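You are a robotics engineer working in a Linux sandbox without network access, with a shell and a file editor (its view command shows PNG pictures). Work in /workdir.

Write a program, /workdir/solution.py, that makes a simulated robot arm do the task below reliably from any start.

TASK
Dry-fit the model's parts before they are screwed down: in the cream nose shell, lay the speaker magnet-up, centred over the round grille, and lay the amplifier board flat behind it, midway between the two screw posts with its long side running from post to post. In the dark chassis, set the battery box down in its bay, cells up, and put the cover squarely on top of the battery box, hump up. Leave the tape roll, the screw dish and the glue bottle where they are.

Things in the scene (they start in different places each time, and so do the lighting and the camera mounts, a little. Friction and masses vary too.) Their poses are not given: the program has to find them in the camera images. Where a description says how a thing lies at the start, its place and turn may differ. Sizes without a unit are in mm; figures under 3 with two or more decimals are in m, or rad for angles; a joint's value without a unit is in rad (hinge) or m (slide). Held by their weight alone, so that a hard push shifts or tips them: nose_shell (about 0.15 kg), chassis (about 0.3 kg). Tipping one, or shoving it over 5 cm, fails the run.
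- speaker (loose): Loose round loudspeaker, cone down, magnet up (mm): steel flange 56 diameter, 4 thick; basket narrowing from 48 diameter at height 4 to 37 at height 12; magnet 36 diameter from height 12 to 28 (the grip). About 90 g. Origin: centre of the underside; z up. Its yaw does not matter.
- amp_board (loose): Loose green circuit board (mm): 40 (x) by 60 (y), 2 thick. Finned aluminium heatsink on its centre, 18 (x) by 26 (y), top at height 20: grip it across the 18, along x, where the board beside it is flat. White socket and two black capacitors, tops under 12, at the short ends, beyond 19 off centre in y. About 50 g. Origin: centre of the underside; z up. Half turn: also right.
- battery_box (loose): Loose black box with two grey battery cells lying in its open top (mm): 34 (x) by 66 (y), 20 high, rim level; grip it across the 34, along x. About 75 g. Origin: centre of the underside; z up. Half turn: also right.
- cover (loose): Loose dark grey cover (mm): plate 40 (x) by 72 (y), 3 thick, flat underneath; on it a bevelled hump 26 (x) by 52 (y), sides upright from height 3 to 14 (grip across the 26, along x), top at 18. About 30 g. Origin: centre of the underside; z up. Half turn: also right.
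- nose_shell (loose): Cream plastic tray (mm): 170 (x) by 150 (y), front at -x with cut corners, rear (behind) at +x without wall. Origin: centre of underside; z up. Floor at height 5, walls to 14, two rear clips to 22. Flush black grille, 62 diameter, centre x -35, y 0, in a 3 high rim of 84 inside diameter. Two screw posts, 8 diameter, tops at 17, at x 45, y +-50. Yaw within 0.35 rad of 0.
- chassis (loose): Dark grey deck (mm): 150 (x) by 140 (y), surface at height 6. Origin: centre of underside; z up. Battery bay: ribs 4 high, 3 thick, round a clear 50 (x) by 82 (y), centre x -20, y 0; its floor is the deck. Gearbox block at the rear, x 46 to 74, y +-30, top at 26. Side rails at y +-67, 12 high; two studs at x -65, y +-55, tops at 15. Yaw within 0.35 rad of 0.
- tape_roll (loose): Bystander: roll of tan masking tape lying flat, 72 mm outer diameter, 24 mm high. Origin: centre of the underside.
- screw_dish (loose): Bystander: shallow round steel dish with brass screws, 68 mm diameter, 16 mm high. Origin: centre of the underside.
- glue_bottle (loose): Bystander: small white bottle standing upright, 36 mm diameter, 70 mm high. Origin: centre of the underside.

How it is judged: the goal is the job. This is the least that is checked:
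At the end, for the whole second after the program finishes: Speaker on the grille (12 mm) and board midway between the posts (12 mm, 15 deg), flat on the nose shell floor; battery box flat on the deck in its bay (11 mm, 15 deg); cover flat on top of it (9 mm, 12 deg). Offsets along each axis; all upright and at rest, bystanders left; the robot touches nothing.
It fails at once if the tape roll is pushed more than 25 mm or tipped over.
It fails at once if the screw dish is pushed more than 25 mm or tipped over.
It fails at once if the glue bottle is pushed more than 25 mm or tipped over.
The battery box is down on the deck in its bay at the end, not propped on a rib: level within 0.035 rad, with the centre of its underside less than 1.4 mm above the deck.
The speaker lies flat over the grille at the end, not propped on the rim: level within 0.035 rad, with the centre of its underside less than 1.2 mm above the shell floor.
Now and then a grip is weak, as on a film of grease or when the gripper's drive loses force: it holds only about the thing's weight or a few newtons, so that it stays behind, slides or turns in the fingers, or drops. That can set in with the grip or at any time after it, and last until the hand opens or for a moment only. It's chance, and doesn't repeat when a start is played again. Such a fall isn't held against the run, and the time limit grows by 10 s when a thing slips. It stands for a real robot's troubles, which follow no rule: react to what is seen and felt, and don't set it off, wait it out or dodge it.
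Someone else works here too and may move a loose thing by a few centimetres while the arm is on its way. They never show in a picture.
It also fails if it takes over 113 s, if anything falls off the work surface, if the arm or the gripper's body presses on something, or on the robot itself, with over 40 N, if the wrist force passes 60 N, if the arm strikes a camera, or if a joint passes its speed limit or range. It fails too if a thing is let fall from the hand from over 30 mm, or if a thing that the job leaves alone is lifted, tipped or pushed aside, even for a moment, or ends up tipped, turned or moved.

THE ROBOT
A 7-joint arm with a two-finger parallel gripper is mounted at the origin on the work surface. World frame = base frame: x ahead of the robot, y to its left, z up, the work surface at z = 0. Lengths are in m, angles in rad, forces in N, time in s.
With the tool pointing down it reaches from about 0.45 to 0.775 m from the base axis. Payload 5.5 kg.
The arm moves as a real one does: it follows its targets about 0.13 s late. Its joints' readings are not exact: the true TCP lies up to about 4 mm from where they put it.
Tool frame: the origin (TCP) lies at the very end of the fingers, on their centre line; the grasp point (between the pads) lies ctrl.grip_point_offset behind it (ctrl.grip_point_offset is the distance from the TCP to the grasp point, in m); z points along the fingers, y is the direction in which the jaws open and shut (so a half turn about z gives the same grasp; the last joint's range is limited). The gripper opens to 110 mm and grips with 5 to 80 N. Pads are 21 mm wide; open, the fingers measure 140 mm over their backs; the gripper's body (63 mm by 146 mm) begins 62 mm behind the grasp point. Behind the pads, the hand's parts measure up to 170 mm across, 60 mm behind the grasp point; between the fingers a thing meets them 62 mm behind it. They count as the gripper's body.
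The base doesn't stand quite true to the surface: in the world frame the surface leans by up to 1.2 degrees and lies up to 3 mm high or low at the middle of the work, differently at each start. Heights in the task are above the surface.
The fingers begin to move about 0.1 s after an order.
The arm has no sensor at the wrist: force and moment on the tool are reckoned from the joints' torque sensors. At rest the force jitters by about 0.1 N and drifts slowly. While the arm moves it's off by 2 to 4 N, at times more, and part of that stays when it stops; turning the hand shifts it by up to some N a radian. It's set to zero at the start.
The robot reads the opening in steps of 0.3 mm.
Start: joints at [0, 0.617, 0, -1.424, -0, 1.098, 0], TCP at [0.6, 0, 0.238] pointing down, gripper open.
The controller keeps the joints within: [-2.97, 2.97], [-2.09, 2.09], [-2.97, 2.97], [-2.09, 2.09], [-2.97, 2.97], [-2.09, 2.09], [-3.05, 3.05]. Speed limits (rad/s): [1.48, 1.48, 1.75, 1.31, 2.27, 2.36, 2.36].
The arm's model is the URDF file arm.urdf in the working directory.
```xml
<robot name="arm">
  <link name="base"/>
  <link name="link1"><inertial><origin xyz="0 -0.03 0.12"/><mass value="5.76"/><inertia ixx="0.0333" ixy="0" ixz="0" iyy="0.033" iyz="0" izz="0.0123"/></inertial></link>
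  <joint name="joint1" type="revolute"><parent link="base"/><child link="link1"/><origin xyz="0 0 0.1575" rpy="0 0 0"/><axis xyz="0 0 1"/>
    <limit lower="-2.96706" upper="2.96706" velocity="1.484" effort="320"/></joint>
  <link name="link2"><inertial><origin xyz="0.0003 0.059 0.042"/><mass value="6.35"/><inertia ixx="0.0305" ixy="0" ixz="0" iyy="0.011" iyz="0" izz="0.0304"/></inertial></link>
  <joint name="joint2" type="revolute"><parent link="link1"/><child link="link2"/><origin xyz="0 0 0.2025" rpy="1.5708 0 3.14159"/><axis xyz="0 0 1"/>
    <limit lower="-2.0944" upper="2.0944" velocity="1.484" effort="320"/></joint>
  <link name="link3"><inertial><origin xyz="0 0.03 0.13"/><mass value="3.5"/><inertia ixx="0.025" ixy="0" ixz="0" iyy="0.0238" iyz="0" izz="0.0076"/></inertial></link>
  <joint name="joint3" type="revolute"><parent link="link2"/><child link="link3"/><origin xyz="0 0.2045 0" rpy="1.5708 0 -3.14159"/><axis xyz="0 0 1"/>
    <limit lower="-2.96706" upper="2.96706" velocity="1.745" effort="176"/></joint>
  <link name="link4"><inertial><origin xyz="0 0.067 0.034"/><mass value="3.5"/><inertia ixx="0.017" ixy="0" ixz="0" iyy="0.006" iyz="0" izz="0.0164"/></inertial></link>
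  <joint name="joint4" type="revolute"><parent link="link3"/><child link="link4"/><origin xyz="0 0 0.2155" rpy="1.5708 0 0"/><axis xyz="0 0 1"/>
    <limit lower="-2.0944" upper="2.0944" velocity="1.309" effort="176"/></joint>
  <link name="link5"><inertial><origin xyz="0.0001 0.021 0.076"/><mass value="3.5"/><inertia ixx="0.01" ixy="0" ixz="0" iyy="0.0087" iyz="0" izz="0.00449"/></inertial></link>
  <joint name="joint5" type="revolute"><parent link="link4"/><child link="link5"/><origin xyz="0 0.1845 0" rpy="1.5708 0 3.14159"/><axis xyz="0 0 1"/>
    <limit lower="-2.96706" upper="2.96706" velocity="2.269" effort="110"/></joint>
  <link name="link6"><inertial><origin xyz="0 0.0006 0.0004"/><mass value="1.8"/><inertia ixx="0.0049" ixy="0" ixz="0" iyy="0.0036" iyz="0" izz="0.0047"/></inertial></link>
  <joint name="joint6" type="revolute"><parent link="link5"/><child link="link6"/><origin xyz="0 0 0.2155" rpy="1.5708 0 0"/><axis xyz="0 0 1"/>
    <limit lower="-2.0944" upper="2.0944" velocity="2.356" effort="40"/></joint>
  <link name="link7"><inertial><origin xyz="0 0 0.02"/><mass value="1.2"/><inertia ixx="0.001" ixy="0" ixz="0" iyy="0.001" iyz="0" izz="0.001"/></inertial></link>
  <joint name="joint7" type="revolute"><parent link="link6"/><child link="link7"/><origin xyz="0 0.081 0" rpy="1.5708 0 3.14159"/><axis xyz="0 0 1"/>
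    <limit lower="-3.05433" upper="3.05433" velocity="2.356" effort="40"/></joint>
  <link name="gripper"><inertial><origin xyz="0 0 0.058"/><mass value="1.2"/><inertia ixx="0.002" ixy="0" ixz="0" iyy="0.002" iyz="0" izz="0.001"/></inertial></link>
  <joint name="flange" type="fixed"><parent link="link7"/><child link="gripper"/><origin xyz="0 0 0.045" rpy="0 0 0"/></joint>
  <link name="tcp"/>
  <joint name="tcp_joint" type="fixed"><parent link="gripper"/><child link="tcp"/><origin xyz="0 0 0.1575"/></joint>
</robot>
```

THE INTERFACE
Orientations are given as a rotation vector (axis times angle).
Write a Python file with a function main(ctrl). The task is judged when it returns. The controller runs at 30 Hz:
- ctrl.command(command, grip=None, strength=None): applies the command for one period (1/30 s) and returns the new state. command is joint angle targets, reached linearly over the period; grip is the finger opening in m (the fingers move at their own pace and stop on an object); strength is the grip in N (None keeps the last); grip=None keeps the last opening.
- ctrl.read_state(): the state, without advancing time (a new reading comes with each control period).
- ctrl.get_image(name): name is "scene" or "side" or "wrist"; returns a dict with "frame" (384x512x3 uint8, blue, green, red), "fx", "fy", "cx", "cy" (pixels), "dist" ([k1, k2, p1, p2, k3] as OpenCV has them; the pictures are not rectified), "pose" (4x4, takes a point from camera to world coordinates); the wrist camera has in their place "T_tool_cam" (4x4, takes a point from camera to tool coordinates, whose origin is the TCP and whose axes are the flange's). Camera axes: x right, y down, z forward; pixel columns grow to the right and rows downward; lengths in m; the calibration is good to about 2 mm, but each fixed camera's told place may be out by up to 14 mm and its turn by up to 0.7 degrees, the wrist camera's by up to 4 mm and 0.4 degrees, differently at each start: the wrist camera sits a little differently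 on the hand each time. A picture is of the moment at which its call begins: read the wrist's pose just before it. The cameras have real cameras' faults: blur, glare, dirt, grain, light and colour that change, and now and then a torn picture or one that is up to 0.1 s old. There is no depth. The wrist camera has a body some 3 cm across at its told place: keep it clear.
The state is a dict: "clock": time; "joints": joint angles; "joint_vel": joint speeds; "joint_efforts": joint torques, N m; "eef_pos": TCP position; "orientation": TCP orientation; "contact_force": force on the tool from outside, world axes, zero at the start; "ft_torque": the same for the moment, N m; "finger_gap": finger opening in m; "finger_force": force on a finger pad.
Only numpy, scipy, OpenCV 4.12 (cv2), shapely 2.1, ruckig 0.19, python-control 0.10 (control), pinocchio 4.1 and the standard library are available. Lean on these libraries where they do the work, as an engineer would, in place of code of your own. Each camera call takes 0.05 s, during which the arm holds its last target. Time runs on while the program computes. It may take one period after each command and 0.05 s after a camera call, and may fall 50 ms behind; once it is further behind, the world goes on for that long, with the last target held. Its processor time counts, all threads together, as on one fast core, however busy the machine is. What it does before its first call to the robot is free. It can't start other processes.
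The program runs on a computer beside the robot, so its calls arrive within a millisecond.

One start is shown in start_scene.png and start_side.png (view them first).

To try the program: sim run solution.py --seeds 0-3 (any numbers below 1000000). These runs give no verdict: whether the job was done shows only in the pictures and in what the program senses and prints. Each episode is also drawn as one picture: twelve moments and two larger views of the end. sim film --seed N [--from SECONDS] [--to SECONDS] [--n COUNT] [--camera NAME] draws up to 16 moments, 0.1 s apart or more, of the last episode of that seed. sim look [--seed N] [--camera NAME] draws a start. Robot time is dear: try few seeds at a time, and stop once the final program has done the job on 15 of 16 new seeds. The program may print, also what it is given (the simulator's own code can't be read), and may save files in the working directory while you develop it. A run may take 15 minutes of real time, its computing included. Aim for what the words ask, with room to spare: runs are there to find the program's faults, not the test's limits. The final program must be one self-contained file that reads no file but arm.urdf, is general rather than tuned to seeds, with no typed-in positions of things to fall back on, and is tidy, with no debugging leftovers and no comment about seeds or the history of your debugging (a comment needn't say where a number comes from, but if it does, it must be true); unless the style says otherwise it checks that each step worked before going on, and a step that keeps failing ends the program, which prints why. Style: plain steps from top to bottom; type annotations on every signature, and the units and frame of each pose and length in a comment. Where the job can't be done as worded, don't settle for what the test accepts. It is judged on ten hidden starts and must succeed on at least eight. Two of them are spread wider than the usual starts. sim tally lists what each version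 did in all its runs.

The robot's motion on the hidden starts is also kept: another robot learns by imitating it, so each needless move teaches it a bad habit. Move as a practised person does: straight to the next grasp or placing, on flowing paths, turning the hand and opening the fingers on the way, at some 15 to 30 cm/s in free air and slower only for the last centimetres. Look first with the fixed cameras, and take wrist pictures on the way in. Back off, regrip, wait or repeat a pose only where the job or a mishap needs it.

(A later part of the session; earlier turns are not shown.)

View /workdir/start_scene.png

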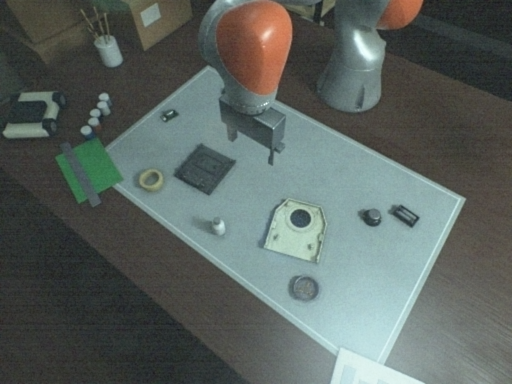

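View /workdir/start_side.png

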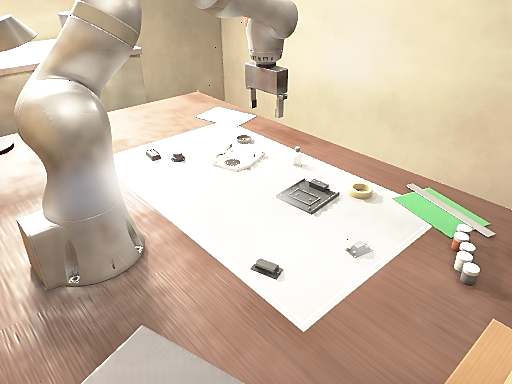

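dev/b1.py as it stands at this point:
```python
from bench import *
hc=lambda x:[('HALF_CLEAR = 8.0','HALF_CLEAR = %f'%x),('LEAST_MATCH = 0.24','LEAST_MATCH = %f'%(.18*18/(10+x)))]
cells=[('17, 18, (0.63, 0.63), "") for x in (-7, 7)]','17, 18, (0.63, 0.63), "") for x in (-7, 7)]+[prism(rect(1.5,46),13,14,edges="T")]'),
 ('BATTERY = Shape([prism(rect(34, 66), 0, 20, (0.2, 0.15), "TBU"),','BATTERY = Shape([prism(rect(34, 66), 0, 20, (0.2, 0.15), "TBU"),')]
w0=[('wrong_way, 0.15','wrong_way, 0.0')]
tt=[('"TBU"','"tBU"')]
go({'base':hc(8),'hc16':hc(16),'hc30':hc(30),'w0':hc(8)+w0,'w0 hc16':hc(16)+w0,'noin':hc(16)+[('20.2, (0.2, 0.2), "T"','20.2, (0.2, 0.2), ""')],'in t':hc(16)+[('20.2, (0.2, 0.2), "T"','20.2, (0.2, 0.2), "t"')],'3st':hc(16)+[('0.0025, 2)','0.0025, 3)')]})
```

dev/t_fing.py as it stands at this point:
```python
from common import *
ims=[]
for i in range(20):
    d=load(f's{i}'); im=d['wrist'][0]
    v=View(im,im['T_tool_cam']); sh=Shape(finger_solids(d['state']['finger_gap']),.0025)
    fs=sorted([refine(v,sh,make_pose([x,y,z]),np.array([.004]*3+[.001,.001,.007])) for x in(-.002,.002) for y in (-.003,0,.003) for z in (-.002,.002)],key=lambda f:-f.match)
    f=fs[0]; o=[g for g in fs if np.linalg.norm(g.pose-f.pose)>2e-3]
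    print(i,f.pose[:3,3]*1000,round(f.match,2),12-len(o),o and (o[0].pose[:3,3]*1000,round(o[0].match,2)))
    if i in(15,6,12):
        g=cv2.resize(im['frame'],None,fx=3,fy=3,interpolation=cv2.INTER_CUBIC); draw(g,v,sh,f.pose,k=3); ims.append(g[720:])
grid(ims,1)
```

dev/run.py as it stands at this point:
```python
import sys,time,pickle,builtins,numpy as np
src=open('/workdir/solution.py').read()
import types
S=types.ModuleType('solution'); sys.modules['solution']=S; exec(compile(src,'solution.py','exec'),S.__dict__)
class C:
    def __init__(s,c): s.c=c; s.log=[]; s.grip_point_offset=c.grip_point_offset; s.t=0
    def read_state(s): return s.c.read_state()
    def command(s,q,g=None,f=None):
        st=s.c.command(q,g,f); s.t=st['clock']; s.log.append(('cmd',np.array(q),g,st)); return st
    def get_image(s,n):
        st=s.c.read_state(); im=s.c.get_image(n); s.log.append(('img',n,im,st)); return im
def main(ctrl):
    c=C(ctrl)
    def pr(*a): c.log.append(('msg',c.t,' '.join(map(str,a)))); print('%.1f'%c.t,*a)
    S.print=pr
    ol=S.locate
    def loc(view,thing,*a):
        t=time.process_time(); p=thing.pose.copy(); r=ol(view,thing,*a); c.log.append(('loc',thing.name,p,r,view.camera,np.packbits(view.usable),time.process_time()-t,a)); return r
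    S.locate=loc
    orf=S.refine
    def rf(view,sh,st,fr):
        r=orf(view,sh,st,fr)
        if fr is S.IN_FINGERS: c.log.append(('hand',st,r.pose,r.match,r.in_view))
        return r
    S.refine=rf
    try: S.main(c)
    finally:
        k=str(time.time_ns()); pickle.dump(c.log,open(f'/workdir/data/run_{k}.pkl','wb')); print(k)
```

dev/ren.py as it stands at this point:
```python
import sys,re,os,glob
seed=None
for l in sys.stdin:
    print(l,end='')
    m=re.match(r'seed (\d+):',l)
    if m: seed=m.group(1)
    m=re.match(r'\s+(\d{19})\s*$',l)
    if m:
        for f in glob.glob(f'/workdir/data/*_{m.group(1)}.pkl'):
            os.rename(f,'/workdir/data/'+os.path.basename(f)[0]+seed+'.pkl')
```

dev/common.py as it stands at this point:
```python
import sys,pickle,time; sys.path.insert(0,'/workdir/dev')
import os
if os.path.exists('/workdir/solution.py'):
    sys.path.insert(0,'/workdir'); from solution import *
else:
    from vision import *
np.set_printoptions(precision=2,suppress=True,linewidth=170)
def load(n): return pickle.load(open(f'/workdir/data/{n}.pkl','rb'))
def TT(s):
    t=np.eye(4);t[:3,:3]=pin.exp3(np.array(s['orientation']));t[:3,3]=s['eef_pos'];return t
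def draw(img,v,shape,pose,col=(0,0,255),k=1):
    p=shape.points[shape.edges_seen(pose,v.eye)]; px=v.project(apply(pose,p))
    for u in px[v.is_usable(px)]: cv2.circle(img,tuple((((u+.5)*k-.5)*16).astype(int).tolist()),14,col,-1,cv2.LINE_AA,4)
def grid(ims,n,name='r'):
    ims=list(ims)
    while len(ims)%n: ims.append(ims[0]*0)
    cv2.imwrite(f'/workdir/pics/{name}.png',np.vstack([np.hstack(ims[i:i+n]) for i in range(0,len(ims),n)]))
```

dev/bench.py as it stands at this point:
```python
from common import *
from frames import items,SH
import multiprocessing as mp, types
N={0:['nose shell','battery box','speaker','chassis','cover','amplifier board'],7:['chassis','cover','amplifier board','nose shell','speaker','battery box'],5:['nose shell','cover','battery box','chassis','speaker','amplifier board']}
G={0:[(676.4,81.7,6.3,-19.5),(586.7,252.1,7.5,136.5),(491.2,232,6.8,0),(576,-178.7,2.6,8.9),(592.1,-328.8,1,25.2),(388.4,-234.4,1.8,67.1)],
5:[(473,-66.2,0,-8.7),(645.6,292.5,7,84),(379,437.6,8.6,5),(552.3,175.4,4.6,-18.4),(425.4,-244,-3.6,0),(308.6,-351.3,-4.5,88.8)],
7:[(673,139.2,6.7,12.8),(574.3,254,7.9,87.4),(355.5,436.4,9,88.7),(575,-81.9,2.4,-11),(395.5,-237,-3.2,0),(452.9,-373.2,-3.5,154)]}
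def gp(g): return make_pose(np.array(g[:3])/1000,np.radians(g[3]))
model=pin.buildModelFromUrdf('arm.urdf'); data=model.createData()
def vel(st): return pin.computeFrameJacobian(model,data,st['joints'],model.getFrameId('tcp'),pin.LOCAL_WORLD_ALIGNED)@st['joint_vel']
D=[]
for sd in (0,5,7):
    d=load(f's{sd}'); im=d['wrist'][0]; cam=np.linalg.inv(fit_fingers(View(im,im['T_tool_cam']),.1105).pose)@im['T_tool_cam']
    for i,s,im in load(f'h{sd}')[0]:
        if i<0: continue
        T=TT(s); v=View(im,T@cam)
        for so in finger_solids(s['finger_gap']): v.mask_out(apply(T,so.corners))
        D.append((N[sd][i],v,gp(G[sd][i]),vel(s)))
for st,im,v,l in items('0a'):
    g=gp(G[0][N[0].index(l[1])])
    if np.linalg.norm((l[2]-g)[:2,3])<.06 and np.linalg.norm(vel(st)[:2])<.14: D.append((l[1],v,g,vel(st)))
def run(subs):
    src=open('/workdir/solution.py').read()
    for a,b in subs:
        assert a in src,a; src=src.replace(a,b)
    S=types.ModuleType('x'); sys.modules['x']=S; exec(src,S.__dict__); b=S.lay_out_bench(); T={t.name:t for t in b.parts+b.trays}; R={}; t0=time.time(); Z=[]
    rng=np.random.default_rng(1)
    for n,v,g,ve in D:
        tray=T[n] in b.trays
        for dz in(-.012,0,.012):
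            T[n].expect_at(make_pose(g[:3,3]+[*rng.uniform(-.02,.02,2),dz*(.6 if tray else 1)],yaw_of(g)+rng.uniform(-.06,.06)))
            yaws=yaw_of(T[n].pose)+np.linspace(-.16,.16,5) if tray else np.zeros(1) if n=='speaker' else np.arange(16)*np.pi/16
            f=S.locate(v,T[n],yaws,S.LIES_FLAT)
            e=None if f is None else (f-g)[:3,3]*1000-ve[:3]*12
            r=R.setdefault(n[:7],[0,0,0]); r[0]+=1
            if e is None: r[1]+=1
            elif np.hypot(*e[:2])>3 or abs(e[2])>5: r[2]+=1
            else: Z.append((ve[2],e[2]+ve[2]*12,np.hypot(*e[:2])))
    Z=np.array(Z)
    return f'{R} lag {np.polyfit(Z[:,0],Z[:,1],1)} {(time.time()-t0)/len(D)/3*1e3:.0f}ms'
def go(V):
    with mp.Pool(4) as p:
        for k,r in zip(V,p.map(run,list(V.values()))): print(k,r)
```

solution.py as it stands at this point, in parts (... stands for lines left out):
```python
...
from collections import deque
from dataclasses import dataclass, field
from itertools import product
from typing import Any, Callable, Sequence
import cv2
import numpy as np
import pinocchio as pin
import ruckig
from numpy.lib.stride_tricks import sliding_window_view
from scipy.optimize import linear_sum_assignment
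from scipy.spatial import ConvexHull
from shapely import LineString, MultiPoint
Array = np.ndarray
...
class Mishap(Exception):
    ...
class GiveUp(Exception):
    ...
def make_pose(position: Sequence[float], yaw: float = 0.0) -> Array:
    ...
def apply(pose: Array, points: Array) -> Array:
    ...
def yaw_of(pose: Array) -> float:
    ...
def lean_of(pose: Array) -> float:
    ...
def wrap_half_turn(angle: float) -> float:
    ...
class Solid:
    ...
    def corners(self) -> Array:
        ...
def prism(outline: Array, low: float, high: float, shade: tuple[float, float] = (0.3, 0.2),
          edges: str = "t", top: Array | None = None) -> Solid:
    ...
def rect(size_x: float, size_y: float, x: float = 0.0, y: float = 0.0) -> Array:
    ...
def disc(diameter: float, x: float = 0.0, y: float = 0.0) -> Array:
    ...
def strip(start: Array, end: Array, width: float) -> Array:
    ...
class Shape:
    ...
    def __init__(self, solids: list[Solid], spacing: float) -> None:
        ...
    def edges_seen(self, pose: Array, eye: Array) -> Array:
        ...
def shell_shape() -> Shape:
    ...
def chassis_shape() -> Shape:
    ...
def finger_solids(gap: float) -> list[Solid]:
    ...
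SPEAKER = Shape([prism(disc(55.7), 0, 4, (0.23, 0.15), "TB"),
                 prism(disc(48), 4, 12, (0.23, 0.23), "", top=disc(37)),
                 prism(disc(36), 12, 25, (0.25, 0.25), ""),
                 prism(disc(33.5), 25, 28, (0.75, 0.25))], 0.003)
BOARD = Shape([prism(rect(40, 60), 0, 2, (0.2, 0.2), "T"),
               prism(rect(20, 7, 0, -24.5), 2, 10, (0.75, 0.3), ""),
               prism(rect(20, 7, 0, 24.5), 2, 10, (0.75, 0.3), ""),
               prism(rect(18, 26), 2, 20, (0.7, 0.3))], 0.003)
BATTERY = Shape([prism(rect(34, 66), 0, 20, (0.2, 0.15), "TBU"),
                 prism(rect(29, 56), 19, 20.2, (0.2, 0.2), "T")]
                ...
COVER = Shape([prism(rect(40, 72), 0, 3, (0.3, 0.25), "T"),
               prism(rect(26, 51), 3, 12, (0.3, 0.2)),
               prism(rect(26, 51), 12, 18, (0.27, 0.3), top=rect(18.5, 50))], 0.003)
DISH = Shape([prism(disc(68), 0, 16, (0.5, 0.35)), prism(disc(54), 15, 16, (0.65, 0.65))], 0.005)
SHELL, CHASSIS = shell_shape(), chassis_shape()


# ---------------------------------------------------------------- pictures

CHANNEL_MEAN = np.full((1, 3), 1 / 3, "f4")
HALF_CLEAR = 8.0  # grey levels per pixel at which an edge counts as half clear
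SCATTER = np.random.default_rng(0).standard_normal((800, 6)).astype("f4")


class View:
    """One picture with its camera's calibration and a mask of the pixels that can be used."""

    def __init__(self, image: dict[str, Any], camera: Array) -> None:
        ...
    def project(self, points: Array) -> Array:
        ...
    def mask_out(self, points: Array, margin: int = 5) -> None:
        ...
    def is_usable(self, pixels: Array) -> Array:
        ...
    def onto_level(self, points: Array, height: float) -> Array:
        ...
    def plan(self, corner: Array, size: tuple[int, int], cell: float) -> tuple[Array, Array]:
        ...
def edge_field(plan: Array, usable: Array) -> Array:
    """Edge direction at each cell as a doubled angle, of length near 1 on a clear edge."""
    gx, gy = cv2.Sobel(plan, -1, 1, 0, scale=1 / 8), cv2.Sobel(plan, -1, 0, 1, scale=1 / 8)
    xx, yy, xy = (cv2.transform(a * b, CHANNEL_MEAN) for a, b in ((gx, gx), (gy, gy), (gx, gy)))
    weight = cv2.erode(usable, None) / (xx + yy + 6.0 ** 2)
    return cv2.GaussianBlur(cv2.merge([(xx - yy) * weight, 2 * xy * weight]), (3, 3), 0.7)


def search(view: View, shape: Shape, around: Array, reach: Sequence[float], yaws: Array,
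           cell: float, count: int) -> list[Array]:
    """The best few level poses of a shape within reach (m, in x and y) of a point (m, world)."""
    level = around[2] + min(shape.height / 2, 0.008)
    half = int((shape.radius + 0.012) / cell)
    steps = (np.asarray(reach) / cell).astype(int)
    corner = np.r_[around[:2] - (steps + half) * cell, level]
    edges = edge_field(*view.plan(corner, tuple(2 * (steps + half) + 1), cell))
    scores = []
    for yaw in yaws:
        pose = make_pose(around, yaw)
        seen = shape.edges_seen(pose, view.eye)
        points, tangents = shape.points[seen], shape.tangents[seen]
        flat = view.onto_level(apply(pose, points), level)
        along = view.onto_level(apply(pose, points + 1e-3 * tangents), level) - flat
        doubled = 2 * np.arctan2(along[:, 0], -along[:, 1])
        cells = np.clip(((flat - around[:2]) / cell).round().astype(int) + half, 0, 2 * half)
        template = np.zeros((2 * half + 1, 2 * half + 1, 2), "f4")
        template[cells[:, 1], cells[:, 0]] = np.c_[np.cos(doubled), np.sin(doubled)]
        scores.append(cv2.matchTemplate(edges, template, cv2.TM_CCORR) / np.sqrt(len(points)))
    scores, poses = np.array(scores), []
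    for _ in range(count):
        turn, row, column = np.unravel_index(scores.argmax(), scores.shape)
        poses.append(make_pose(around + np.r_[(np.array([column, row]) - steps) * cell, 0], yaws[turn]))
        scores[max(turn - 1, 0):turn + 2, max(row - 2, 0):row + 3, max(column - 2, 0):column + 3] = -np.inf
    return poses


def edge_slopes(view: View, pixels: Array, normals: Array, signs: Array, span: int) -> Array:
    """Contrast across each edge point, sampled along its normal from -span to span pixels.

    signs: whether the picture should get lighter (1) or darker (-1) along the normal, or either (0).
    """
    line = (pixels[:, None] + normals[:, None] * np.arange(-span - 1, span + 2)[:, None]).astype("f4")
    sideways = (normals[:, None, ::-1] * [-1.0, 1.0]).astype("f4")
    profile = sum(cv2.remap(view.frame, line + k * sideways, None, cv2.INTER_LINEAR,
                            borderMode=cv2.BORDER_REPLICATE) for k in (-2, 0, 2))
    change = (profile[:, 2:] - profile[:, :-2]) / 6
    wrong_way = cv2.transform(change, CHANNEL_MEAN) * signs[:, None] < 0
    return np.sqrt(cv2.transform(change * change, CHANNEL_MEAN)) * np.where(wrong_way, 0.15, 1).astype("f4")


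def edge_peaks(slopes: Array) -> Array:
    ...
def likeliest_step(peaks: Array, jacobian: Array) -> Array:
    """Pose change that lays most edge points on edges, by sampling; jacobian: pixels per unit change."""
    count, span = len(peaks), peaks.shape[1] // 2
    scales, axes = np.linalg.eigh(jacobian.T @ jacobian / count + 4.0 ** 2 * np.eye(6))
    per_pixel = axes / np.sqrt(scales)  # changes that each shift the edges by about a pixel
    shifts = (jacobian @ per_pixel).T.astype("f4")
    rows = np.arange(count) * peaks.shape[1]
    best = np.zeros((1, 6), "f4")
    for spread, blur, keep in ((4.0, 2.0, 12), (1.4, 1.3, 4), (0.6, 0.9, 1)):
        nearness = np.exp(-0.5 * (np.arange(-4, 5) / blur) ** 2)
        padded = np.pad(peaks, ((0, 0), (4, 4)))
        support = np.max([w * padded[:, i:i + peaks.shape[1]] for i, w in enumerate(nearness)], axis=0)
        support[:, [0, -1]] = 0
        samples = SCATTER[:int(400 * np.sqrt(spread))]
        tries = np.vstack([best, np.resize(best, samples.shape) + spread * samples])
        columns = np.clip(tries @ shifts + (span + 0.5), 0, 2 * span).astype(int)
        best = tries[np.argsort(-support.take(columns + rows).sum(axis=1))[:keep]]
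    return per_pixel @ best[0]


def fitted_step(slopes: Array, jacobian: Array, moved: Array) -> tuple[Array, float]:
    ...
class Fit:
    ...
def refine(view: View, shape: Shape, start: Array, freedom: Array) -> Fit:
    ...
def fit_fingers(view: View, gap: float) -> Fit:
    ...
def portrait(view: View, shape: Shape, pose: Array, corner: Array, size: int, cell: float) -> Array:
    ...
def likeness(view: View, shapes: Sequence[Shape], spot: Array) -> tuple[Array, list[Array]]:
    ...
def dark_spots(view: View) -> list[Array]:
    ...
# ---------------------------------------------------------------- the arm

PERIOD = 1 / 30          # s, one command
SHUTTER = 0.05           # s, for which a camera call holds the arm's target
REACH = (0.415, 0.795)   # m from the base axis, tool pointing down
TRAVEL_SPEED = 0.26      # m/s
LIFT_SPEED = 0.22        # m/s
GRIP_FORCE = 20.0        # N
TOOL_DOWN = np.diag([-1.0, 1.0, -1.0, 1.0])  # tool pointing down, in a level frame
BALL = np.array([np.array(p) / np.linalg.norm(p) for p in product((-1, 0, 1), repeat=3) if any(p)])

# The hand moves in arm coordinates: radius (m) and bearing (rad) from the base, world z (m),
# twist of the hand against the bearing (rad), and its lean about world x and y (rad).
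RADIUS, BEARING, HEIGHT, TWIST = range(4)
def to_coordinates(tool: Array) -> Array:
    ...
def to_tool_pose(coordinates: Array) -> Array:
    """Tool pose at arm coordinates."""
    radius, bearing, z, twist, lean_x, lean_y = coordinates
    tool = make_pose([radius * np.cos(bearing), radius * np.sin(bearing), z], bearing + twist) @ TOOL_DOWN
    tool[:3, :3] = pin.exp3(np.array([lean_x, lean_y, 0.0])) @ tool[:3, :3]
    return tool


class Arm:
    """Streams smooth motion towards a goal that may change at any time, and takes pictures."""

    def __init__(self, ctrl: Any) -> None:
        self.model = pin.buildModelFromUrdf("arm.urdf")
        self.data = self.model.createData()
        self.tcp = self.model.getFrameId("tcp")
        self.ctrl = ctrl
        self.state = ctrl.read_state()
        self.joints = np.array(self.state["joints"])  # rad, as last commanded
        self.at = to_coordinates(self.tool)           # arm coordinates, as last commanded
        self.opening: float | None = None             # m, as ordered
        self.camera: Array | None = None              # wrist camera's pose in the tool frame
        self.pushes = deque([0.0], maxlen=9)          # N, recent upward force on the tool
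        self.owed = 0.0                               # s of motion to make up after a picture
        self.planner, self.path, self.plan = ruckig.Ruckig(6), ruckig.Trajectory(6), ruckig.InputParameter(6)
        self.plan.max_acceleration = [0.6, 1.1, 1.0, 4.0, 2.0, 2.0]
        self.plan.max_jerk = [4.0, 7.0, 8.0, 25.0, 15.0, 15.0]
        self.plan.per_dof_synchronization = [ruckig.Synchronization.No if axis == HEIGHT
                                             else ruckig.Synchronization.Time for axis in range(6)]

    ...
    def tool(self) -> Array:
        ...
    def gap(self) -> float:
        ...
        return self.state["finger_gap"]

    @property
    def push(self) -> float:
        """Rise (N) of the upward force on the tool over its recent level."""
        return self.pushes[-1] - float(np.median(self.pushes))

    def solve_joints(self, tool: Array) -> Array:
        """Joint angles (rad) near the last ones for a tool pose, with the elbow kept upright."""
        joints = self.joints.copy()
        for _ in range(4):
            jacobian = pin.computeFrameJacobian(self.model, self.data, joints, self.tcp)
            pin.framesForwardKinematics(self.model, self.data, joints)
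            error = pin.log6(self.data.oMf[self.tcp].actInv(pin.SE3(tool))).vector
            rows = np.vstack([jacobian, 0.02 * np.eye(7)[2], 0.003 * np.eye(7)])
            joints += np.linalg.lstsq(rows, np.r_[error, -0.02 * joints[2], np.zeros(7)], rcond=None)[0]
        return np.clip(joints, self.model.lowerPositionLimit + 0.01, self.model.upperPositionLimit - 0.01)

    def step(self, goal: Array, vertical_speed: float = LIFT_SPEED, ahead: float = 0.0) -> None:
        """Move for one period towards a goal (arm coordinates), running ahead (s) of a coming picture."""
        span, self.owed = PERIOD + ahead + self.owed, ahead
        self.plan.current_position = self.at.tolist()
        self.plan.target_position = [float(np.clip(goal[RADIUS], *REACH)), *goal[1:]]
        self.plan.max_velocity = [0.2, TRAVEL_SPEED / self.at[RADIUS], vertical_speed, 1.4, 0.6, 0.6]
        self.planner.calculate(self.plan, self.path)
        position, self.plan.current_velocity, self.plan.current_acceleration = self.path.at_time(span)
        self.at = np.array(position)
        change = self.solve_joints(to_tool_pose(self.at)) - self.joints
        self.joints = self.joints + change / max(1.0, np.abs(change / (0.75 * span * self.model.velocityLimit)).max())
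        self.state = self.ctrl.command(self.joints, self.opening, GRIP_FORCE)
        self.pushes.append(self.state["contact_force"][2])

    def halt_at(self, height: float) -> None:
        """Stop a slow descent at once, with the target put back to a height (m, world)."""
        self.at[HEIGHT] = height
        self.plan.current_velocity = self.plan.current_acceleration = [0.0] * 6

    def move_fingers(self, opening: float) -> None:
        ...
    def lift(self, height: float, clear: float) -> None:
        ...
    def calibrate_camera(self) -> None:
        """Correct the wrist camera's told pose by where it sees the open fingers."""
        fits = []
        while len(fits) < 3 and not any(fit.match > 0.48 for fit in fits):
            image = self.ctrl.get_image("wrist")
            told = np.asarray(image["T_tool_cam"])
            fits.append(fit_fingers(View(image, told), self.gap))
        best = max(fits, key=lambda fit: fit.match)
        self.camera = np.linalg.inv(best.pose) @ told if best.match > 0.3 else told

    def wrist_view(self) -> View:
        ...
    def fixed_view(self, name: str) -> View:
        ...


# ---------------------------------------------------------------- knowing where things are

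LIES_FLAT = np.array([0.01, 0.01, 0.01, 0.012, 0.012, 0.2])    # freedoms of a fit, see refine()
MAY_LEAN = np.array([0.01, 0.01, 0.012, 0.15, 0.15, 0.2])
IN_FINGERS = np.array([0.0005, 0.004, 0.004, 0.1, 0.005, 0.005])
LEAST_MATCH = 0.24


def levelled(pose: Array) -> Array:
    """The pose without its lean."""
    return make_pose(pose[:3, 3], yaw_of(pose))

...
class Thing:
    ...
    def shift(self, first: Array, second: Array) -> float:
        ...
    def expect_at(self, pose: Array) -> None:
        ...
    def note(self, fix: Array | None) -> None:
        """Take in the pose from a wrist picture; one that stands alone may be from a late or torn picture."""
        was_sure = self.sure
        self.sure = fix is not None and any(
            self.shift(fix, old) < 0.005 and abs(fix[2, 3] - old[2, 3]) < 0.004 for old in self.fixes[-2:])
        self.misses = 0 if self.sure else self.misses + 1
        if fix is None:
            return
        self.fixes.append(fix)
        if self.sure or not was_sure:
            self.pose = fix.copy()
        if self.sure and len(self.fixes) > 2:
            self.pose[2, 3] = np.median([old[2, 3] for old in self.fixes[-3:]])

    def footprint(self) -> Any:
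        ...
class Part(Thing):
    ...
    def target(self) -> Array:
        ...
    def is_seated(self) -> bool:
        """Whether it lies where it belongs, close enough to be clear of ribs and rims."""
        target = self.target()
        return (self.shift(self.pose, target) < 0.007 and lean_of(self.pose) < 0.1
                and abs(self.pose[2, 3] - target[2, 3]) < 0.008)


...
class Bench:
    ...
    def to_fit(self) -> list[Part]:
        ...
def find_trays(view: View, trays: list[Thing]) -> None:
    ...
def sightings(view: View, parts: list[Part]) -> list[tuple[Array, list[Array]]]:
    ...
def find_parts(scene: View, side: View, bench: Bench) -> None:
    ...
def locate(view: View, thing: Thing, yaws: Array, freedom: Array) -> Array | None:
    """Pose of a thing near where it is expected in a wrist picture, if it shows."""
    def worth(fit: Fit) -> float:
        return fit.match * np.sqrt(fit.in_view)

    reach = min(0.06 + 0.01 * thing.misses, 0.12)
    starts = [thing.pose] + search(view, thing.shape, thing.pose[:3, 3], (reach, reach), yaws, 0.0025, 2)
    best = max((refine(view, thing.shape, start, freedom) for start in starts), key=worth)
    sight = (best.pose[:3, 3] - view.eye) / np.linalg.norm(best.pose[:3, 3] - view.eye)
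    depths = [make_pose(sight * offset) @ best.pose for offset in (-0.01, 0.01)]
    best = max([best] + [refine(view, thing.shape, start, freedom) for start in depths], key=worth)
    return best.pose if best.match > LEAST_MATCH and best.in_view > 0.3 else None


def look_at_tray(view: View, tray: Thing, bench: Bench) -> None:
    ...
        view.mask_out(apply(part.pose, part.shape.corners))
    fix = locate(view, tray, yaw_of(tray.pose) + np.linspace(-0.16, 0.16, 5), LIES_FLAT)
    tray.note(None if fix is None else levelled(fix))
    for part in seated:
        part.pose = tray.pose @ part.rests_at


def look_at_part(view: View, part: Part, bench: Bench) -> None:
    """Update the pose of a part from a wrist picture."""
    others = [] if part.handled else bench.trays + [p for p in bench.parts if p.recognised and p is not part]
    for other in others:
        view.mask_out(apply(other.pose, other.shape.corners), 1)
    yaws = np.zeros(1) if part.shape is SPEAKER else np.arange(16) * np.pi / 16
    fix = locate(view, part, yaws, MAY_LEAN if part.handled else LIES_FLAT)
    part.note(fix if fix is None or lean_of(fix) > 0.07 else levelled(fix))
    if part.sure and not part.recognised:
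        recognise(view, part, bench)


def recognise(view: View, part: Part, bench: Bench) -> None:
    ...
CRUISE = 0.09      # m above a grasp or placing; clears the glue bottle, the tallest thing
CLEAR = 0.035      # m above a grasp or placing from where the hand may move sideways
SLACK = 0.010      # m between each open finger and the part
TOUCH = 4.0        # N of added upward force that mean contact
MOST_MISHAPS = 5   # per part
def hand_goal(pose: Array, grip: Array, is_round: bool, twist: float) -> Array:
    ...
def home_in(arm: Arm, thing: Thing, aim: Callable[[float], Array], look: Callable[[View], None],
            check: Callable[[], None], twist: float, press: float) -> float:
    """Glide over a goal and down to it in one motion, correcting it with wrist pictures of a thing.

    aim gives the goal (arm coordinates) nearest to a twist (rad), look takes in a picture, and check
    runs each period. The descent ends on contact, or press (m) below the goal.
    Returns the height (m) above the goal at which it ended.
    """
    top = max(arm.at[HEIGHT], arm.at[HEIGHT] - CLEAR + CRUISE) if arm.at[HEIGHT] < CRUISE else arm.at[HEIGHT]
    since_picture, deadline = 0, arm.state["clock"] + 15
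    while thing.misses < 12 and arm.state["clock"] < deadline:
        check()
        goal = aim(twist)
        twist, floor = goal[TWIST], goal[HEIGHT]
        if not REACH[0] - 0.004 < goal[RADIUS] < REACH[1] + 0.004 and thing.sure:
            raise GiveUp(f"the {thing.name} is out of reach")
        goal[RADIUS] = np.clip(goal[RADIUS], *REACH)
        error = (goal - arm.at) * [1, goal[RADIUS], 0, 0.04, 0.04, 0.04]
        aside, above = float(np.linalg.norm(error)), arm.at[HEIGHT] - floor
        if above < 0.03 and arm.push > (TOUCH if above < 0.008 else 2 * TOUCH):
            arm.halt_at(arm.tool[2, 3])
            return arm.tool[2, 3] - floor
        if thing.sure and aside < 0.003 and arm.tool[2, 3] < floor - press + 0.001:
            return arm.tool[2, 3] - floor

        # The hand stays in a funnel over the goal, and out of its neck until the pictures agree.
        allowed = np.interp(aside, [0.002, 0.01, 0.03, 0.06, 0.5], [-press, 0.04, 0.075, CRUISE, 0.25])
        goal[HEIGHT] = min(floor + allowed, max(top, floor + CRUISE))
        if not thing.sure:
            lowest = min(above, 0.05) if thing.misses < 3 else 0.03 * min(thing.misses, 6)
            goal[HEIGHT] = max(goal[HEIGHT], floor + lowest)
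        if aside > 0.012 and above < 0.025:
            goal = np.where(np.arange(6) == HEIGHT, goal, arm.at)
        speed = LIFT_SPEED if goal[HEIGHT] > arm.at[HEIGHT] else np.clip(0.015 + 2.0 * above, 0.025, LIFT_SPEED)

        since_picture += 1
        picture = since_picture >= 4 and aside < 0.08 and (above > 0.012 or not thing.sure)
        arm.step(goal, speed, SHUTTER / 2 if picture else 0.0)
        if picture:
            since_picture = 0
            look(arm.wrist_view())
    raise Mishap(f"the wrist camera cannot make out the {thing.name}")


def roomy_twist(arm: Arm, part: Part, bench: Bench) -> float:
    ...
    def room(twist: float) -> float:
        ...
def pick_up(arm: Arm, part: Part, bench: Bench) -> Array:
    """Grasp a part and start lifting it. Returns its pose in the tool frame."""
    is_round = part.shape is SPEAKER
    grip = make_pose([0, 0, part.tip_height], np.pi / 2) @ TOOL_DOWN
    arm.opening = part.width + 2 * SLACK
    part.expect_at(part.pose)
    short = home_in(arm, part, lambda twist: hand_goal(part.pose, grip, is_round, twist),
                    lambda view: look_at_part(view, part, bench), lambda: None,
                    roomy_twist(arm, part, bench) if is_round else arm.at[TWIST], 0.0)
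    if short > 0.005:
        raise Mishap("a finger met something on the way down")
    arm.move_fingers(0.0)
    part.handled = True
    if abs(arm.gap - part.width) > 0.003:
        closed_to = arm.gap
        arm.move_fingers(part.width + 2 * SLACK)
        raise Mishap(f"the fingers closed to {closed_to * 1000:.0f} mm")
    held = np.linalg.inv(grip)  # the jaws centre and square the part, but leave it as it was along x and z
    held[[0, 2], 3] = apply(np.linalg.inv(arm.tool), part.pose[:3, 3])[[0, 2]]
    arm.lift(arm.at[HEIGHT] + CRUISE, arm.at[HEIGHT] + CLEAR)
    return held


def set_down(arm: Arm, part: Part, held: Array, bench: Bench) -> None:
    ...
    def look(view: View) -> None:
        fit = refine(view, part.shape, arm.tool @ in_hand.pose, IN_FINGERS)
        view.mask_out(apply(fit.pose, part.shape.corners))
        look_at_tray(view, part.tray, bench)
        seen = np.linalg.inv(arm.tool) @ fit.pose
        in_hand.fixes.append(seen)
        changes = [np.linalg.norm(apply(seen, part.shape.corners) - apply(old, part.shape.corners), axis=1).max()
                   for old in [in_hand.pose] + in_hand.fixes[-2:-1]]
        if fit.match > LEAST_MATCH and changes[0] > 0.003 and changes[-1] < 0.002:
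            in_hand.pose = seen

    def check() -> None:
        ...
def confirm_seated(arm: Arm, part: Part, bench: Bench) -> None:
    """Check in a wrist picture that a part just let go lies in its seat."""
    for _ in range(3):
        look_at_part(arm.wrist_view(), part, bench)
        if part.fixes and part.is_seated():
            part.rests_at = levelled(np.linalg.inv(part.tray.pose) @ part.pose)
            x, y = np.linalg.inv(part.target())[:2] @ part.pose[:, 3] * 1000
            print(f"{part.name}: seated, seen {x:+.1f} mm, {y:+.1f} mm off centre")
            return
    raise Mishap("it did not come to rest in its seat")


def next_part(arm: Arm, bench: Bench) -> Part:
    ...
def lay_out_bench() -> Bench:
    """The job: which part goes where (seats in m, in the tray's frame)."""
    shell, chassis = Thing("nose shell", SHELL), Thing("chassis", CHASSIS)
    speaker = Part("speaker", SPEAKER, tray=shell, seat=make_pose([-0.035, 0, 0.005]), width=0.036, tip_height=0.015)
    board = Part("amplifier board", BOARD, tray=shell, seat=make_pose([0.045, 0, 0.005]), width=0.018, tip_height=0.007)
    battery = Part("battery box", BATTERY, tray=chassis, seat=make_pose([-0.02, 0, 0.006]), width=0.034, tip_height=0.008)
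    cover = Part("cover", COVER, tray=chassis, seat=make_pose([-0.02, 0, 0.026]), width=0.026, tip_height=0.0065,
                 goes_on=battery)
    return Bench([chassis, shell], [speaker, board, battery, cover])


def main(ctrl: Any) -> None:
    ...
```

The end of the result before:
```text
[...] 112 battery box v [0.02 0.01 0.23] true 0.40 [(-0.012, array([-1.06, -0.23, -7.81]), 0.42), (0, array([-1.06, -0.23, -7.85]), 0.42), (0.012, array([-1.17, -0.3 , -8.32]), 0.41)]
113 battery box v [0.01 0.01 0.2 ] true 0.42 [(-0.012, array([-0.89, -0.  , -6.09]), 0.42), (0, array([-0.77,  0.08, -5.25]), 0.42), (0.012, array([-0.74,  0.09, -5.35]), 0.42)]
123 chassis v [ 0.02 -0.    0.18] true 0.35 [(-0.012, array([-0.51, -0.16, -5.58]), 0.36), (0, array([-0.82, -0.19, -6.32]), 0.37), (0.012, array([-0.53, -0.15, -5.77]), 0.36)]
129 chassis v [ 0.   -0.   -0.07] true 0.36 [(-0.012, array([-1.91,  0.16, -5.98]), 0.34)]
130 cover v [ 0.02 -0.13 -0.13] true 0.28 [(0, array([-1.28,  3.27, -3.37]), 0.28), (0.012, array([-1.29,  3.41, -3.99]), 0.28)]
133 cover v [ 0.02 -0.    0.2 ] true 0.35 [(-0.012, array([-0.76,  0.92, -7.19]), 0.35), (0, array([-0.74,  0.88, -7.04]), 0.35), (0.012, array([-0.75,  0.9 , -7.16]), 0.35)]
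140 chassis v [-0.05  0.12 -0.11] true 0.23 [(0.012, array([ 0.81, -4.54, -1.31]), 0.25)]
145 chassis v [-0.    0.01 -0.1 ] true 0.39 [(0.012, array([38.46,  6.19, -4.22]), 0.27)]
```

```bash
cd /workdir; export OMP_NUM_THREADS=1 OPENBLAS_NUM_THREADS=1; sed -i 's/-ve\[:3\]\*12/+[0,0,abs(ve[2])*15]/; s/e\[2\]+ve\[2\]\*12/e[2]/' dev/bench.py dev/b2.py; sed -i 's/HALF_CLEAR = 8.0/HALF_CLEAR = 14.0/; s/LEAST_MATCH = 0.24/LEAST_MATCH = 0.15/; s/fit.match > 0.48/fit.match > 0.38/; s/best.match > 0.3 else/best.match > 0.22 else/; s/wrong_way, 0.15/wrong_way, 0.1/' solution.py; cat > dev/b1.py <<'E'
from bench import *
sg=[("cv2.merge([(xx - yy) * weight, 2 * xy * weight])","cv2.merge([(xx - yy) * weight, 2 * xy * weight]+[cv2.transform(g,CHANNEL_MEAN)*cv2.erode(usable,None)/np.sqrt(xx+yy+TAU**2) for g in (gx,gy)])"),
("2 * half + 1, 2), \"f4\")","2 * half + 1, 4), \"f4\")"),
("= np.c_[np.cos(doubled), np.sin(doubled)]","""= np.c_[np.cos(doubled), np.sin(doubled),GAIN*nn*np.sign((nn*(shape.lighter[seen]@pose[:2,:3].T)).sum(1))[:,None]]"""),
("        cells = np.clip","        nn=np.c_[np.cos(doubled/2),np.sin(doubled/2)]\n        cells = np.clip")]
S=lambda t,g: sg+[('TAU',str(t)),('GAIN',str(g))]
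more=[('(800, 6)','(1800, 6)'),('400 * np.sqrt(spread)','450 * spread')]
d15=[('(-0.01, 0.01)]','(-0.014, 0.014)]')]
go({'base':[],'sg20,1':S(20,1),'sg20,3':S(20,3),'sg40,5':S(40,5),'more':more,'d14':d15,'sg more':S(20,3)+more,'sg d14':S(20,3)+d15})
E
python3 dev/b1.py; python3 dev/t_fing.py | cut -c1-80
```

```text
base {'nose sh': [90, 0, 3], 'battery': [93, 3, 0], 'speaker': [75, 0, 1], 'chassis': [105, 0, 5], 'cover': [84, 0, 1], 'amplifi': [78, 0, 3]} lag [-5.54  0.21] 43ms
sg20,1 {'nose sh': [90, 0, 3], 'battery': [93, 5, 5], 'speaker': [75, 0, 0], 'chassis': [105, 0, 3], 'cover': [84, 0, 1], 'amplifi': [78, 0, 3]} lag [-5.61  0.23] 57ms
sg20,3 {'nose sh': [90, 0, 3], 'battery': [93, 6, 13], 'speaker': [75, 0, 0], 'chassis': [105, 0, 4], 'cover': [84, 0, 1], 'amplifi': [78, 0, 3]} lag [-5.54  0.22] 58ms
sg40,5 {'nose sh': [90, 0, 3], 'battery': [93, 6, 9], 'speaker': [75, 0, 0], 'chassis': [105, 0, 4], 'cover': [84, 0, 1], 'amplifi': [78, 0, 3]} lag [-5.38  0.22] 56ms
more {'nose sh': [90, 0, 2], 'battery': [93, 3, 0], 'speaker': [75, 0, 1], 'chassis': [105, 0, 3], 'cover': [84, 0, 0], 'amplifi': [78, 0, 3]} lag [-5.72  0.21] 53ms
d14 {'nose sh': [90, 0, 4], 'battery': [93, 3, 0], 'speaker': [75, 0, 1], 'chassis': [105, 0, 5], 'cover': [84, 0, 1], 'amplifi': [78, 0, 1]} lag [-5.19  0.22] 45ms
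sg more {'nose sh': [90, 0, 2], 'battery': [93, 5, 13], 'speaker': [75, 0, 0], 'chassis': [105, 0, 5], 'cover': [84, 0, 0], 'amplifi': [78, 0, 3]} lag [-5.53  0.23] 69ms
sg d14 {'nose sh': [90, 0, 4], 'battery': [93, 5, 14], 'speaker': [75, 0, 0], 'chassis': [105, 0, 5], 'cover': [84, 0, 1], 'amplifi': [78, 0, 1]} lag [-5.34  0.22] 63ms
0 [ 2.47  0.27 -1.52] 0.48 12 []
1 [ 1.75  4.21 -1.01] 0.48 6 (array([-0.32,  2.6 , -4.29]), 0.29)
2 [3.34 0.87 0.28] 0.48 10 (array([ 1.58, -0.64, -2.86]), 0.3)
3 [ 0.06  1.4  -1.85] 0.54 11 (array([-1.53, -0.09, -4.73]), 0.34)
4 [-0.23  1.45  2.98] 0.51 10 (array([-0.2 ,  1.25, -2.68]), 0.33)
5 [-2.43  0.49  1.63] 0.5 11 (array([-2.38, -0.13, -2.93]), 0.34)
6 [ 0.28  0.24 -3.21] 0.49 11 (array([0.32, 0.23, 2.52]), 0.34)
7 [ 0.49  2.53 -1.09] 0.5 9 (array([2.29, 1.24, 2.09]), 0.33)
8 [ 1.28  2.79 -0.97] 0.41 8 (array([-0.3 ,  1.3 , -4.09]), 0.29)
9 [ 0.26 -0.21 -1.23] 0.51 12 []
10 [2.79 4.04 1.66] 0.54 6 (array([ 1.18,  2.52, -1.29]), 0.32)
11 [3.58 0.22 1.01] 0.51 12 []
12 [-1.2   1.81 -2.7 ] 0.51 9 (array([0.43, 0.52, 0.41]), 0.36)
13 [ 0.31 -0.62 -1.9 ] 0.54 12 []
14 [ 1.96  0.56 -1.01] 0.5 12 []
15 [-0.45  5.15 -2.71] 0.49 4 (array([1.14, 3.95, 0.3 ]), 0.36)
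16 [ 2.27  2.11 -2.47] 0.49 8 (array([3.9 , 0.89, 0.56]), 0.34)
17 [-2.16  2.05 -2.58] 0.52 9 (array([-0.5 ,  0.82,  0.39]), 0.35)
18 [ 2.45  0.84 -3.07] 0.5 11 (array([-0.02, -0.48, -0.04]), 0.22)
19 [ 1.33  3.57 -0.14] 0.51 8 (array([-5.31, -2.32, -5.25]), 0.23)
```

```bash
cd /workdir; export OMP_NUM_THREADS=1 OPENBLAS_NUM_THREADS=1; python3 - <<'E'
exec(open('dev/ed.py').read())
rep('(-0.01, 0.01)]','(-0.012, 0.012)]')
rep('GRIP_FORCE = 20.0','GRIP_FORCE = 15.0')
rep('''class Arm:''','''class Profile:
    """Jerk-limited motion of some arm coordinates that arrive together, replanned at every step."""

    def __init__(self, axes: list[int], acceleration: list[float], jerk: list[float]) -> None:
        self.axes, count = axes, len(axes)
        self.planner, self.path, self.plan = ruckig.Ruckig(count), ruckig.Trajectory(count), ruckig.InputParameter(count)
        self.plan.max_acceleration, self.plan.max_jerk = acceleration, jerk

    def advance(self, at: Array, goal: Array, speeds: Array, span: float) -> list[float]:
        """Its coordinates a span (s) later; at, goal and the top speeds cover all arm coordinates."""
        self.plan.current_position, self.plan.target_position = at[self.axes].tolist(), goal[self.axes].tolist()
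        self.plan.max_velocity = speeds[self.axes].tolist()
        self.planner.calculate(self.plan, self.path)
        position, self.plan.current_velocity, self.plan.current_acceleration = self.path.at_time(span)
        return position

    def halt(self) -> None:
        """Drop the present speed and acceleration."""
        self.plan.current_velocity = self.plan.current_acceleration = [0.0] * len(self.axes)


class Arm:''')
between('        self.planner, self.path, self.plan = ruckig.Ruckig(6)','    @property\n    def tool','''        self.sideways = Profile([0, 1, 3, 4, 5], [0.6, 1.1, 4.0, 2.0, 2.0], [6.0, 11.0, 30.0, 15.0, 15.0])
        self.vertical = Profile([HEIGHT], [1.0], [8.0])

''')
between('        self.plan.current_position = self.at.tolist()','        change = self.solve','''        speeds = np.array([0.2, TRAVEL_SPEED / self.at[RADIUS], vertical_speed, 1.4, 0.6, 0.6])
        for profile in (self.sideways, self.vertical):
            self.at[profile.axes] = profile.advance(self.at, goal, speeds, span)
''')
rep('''        self.at[HEIGHT] = height
        self.plan.current_velocity = self.plan.current_acceleration = [0.0] * 6''','''        self.at[HEIGHT] = height
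        self.vertical.halt()''')
rep('''    def solve_joints''','''    @property
    def sweep(self) -> float:
        """Sideways speed (m/s) of the wrist camera."""
        jacobian = pin.computeFrameJacobian(self.model, self.data, np.array(self.state["joints"]), self.tcp)
        velocity = jacobian @ self.state["joint_vel"]
        return float(np.linalg.norm((velocity[:3] + np.cross(velocity[3:], self.camera[:3, 3]))[:2]))

    def solve_joints''')
rep('abs(fix[2, 3] - old[2, 3]) < 0.004','abs(fix[2, 3] - old[2, 3]) < 0.005')
rep('''def look_at_part(view: View, part: Part, bench: Bench) -> None:
    """Update the pose of a part from a wrist picture."""''','''def look_at_part(view: View, part: Part, bench: Bench, freedom: Array) -> None:
    """Update the pose of a part from a wrist picture."""''')
rep('yaws, MAY_LEAN if part.handled else LIES_FLAT)','yaws, freedom)'); rep('lean_of(fix) > 0.07','lean_of(fix) > LEAST_LEAN')
rep('LEAST_MATCH = 0.15\n','LEAST_MATCH = 0.15\nLEAST_LEAN = 0.12  # rad; a part that seems to lean less is taken to be level\n')
rep('lean_of(self.pose) < 0.1\n','lean_of(self.pose) < LEAST_LEAN\n')
rep('look_at_part(arm.wrist_view(), part, bench)','look_at_part(arm.wrist_view(), part, bench, LIES_FLAT)')
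rep('lambda view: look_at_part(view, part, bench),','lambda view: look_at_part(view, part, bench, MAY_LEAN if part.handled else LIES_FLAT),')
rep('''    top = max(arm.at[HEIGHT], arm.at[HEIGHT] - CLEAR + CRUISE) if arm.at[HEIGHT] < CRUISE else arm.at[HEIGHT]
''','')
between("        # The hand stays in a funnel","        arm.step(goal, speed,",'''        # The hand sinks along a funnel over the goal, and enters its neck once the pictures agree.
        # It climbs only to travel, to get clear for a correction, or to widen its view.
        funnel = np.interp(aside, [0.003, 0.008, 0.02, 0.04, 0.5], [-press, CLEAR, 0.07, CRUISE, 0.25])
        least = CRUISE if aside > 0.06 else CLEAR if aside > 0.008 else -press
        if not thing.sure:
            funnel = max(funnel, CLEAR)
            least = least if thing.misses < 4 else min(0.025 * thing.misses, 0.17)
        goal[HEIGHT] = floor + max(least, min(funnel, above))
        if aside > 0.008 and above < 0.02:
            goal = np.where(np.arange(6) == HEIGHT, goal, arm.at)
        sinking = np.interp(above, [0.0, 0.04, 0.08, 0.12], [0.012, 0.11, 0.13, LIFT_SPEED])
        speed = LIFT_SPEED if goal[HEIGHT] > arm.at[HEIGHT] + 0.003 else sinking

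        since_picture += 1
        picture = since_picture >= 4 and aside < 0.05 and arm.sweep < 0.16 and (above > 0.006 or not thing.sure)
''')
rep("changes[0] > 0.003 and changes[-1] < 0.002:\n            in_hand.pose = seen","changes[0] > 0.006 and changes[-1] < 0.003:\n            in_hand.pose = seen")
rep("tip_height=0.0065","tip_height=0.007")
save()
E
sim run dev/run.py --seeds 1-4 | python3 dev/ren.py
cat > dev/plot.py <<'E'
from common import *
rows=[]
for sd in sys.argv[1:]:
    log=load('r'+sd); C=[l[3] for l in log if l[0]=='cmd']; t=np.array([s['clock'] for s in C]); P=np.array([s['eef_pos'] for s in C])
    g=np.full((230,1800,3),255,'u1'); k=1800/max(t[-1],36)
    v=np.r_[0,np.linalg.norm(np.diff(P[:,:2],axis=0),axis=1)/np.diff(t)]
    for y,c in((P[:,2]*1000+20,(0,0,0)),(v*500+20,(255,100,0)),(np.array([s['finger_gap'] for s in C])*1000+20,(0,160,0)),(np.array([s['contact_force'][2] for s in C])*3+120,(0,0,255)),(np.array([s['finger_force'] for s in C])*2+180,(200,0,200))):
        cv2.polylines(g,[(np.c_[t*k,229-y]*8).astype('i4')],False,c,1,cv2.LINE_AA,3)
    for l in log:
        if l[0]=='img': tt=l[3]['clock']
        if l[0]=='loc': cv2.circle(g,(int(tt*k),224),2,(0,0,255) if l[3] is None else (0,0,0),-1)
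    for s in range(0,int(t[-1]),5): cv2.putText(g,str(s) if s else 's'+sd,(int(s*k),12),0,.45,(0,0,0))
    g[-1]=0; rows.append(g)
grid(rows,1,'p')
E
python3 dev/plot.py 1 2 3 4
```

View /workdir/pics/p.png

```text
seed 1: stopped at 21.12 s: the force at the wrist passed 60 N (21.12 s, 0.26 s of it while the program computed)
  peaks (forces smoothed over 0.04 s; joint_speed as a share of its limit): {'wrist_N': 60.62, 'joint_speed': 0.31}
  printed:
    8.1 battery box: it did not come to rest in its seat
    13.7 battery box: the fingers closed to 4 mm
    14.7 battery box: the fingers closed to 4 mm
    18.8 battery box: it did not come to rest in its seat
    21.1 battery box: a finger met something on the way down
    21.1 battery box: a finger met something on the way down
    21.1 Stopped: the battery box keeps going wrong.
    1799224783116639234
seed 2: ran (23.1 s, 0.15 s of it while the program computed)
  peaks (forces smoothed over 0.04 s; joint_speed as a share of its limit): {'wrist_N': 21.96, 'joint_speed': 0.29}; upsets: ['speaker was moved 19 mm at 6.5 s']
  printed:
    8.1 amplifier board: seated, seen +0.0 mm, +1.2 mm off centre
    14.2 speaker: it did not come to rest in its seat
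    16.5 speaker: the fingers closed to 2 mm
    18.1 speaker: the fingers closed to 2 mm
    19.2 speaker: the fingers closed to 2 mm
    20.2 speaker: the fingers closed to 2 mm
    21.4 speaker: the fingers closed to 2 mm
    21.4 Stopped: the speaker keeps going wrong.
    1799224773681832596
seed 3: ran (23.09 s, 0.19 s of it while the program computed)
  peaks (forces smoothed over 0.04 s; joint_speed as a share of its limit): {'wrist_N': 26.88, 'joint_speed': 0.39}; upsets: ['speaker was moved 25 mm at 1.0 s']
  printed:
    7.5 speaker: it did not come to rest in its seat
    10.5 speaker: it did not come to rest in its seat
    11.7 speaker: the fingers closed to 2 mm
    17.2 speaker: it did not come to rest in its seat
    20.2 speaker: it did not come to rest in its seat
    21.4 speaker: the fingers closed to 2 mm
    21.4 Stopped: the speaker keeps going wrong.
    1799224785309316023
seed 4: ran (16.59 s, 0.21 s of it while the program computed)
  peaks (forces smoothed over 0.04 s; joint_speed as a share of its limit): {'wrist_N': 22.74, 'joint_speed': 0.29}
  printed:
    7.7 speaker: it did not come to rest in its seat
    10.6 speaker: it did not come to rest in its seat
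    11.8 speaker: the fingers closed to 2 mm
    12.8 speaker: the fingers closed to 2 mm
    13.9 speaker: the fingers closed to 2 mm
    14.9 speaker: the fingers closed to 2 mm
    14.9 Stopped: the speaker keeps going wrong.
    1799224769055298552
seed 1 drawn, picture: /workdir/pics/film_30_1.png
seed 2 drawn, picture: /workdir/pics/film_30_2.png
seed 3 drawn, picture: /workdir/pics/film_30_3.png
seed 4 drawn, picture: /workdir/pics/film_30_4.png
4 run
```

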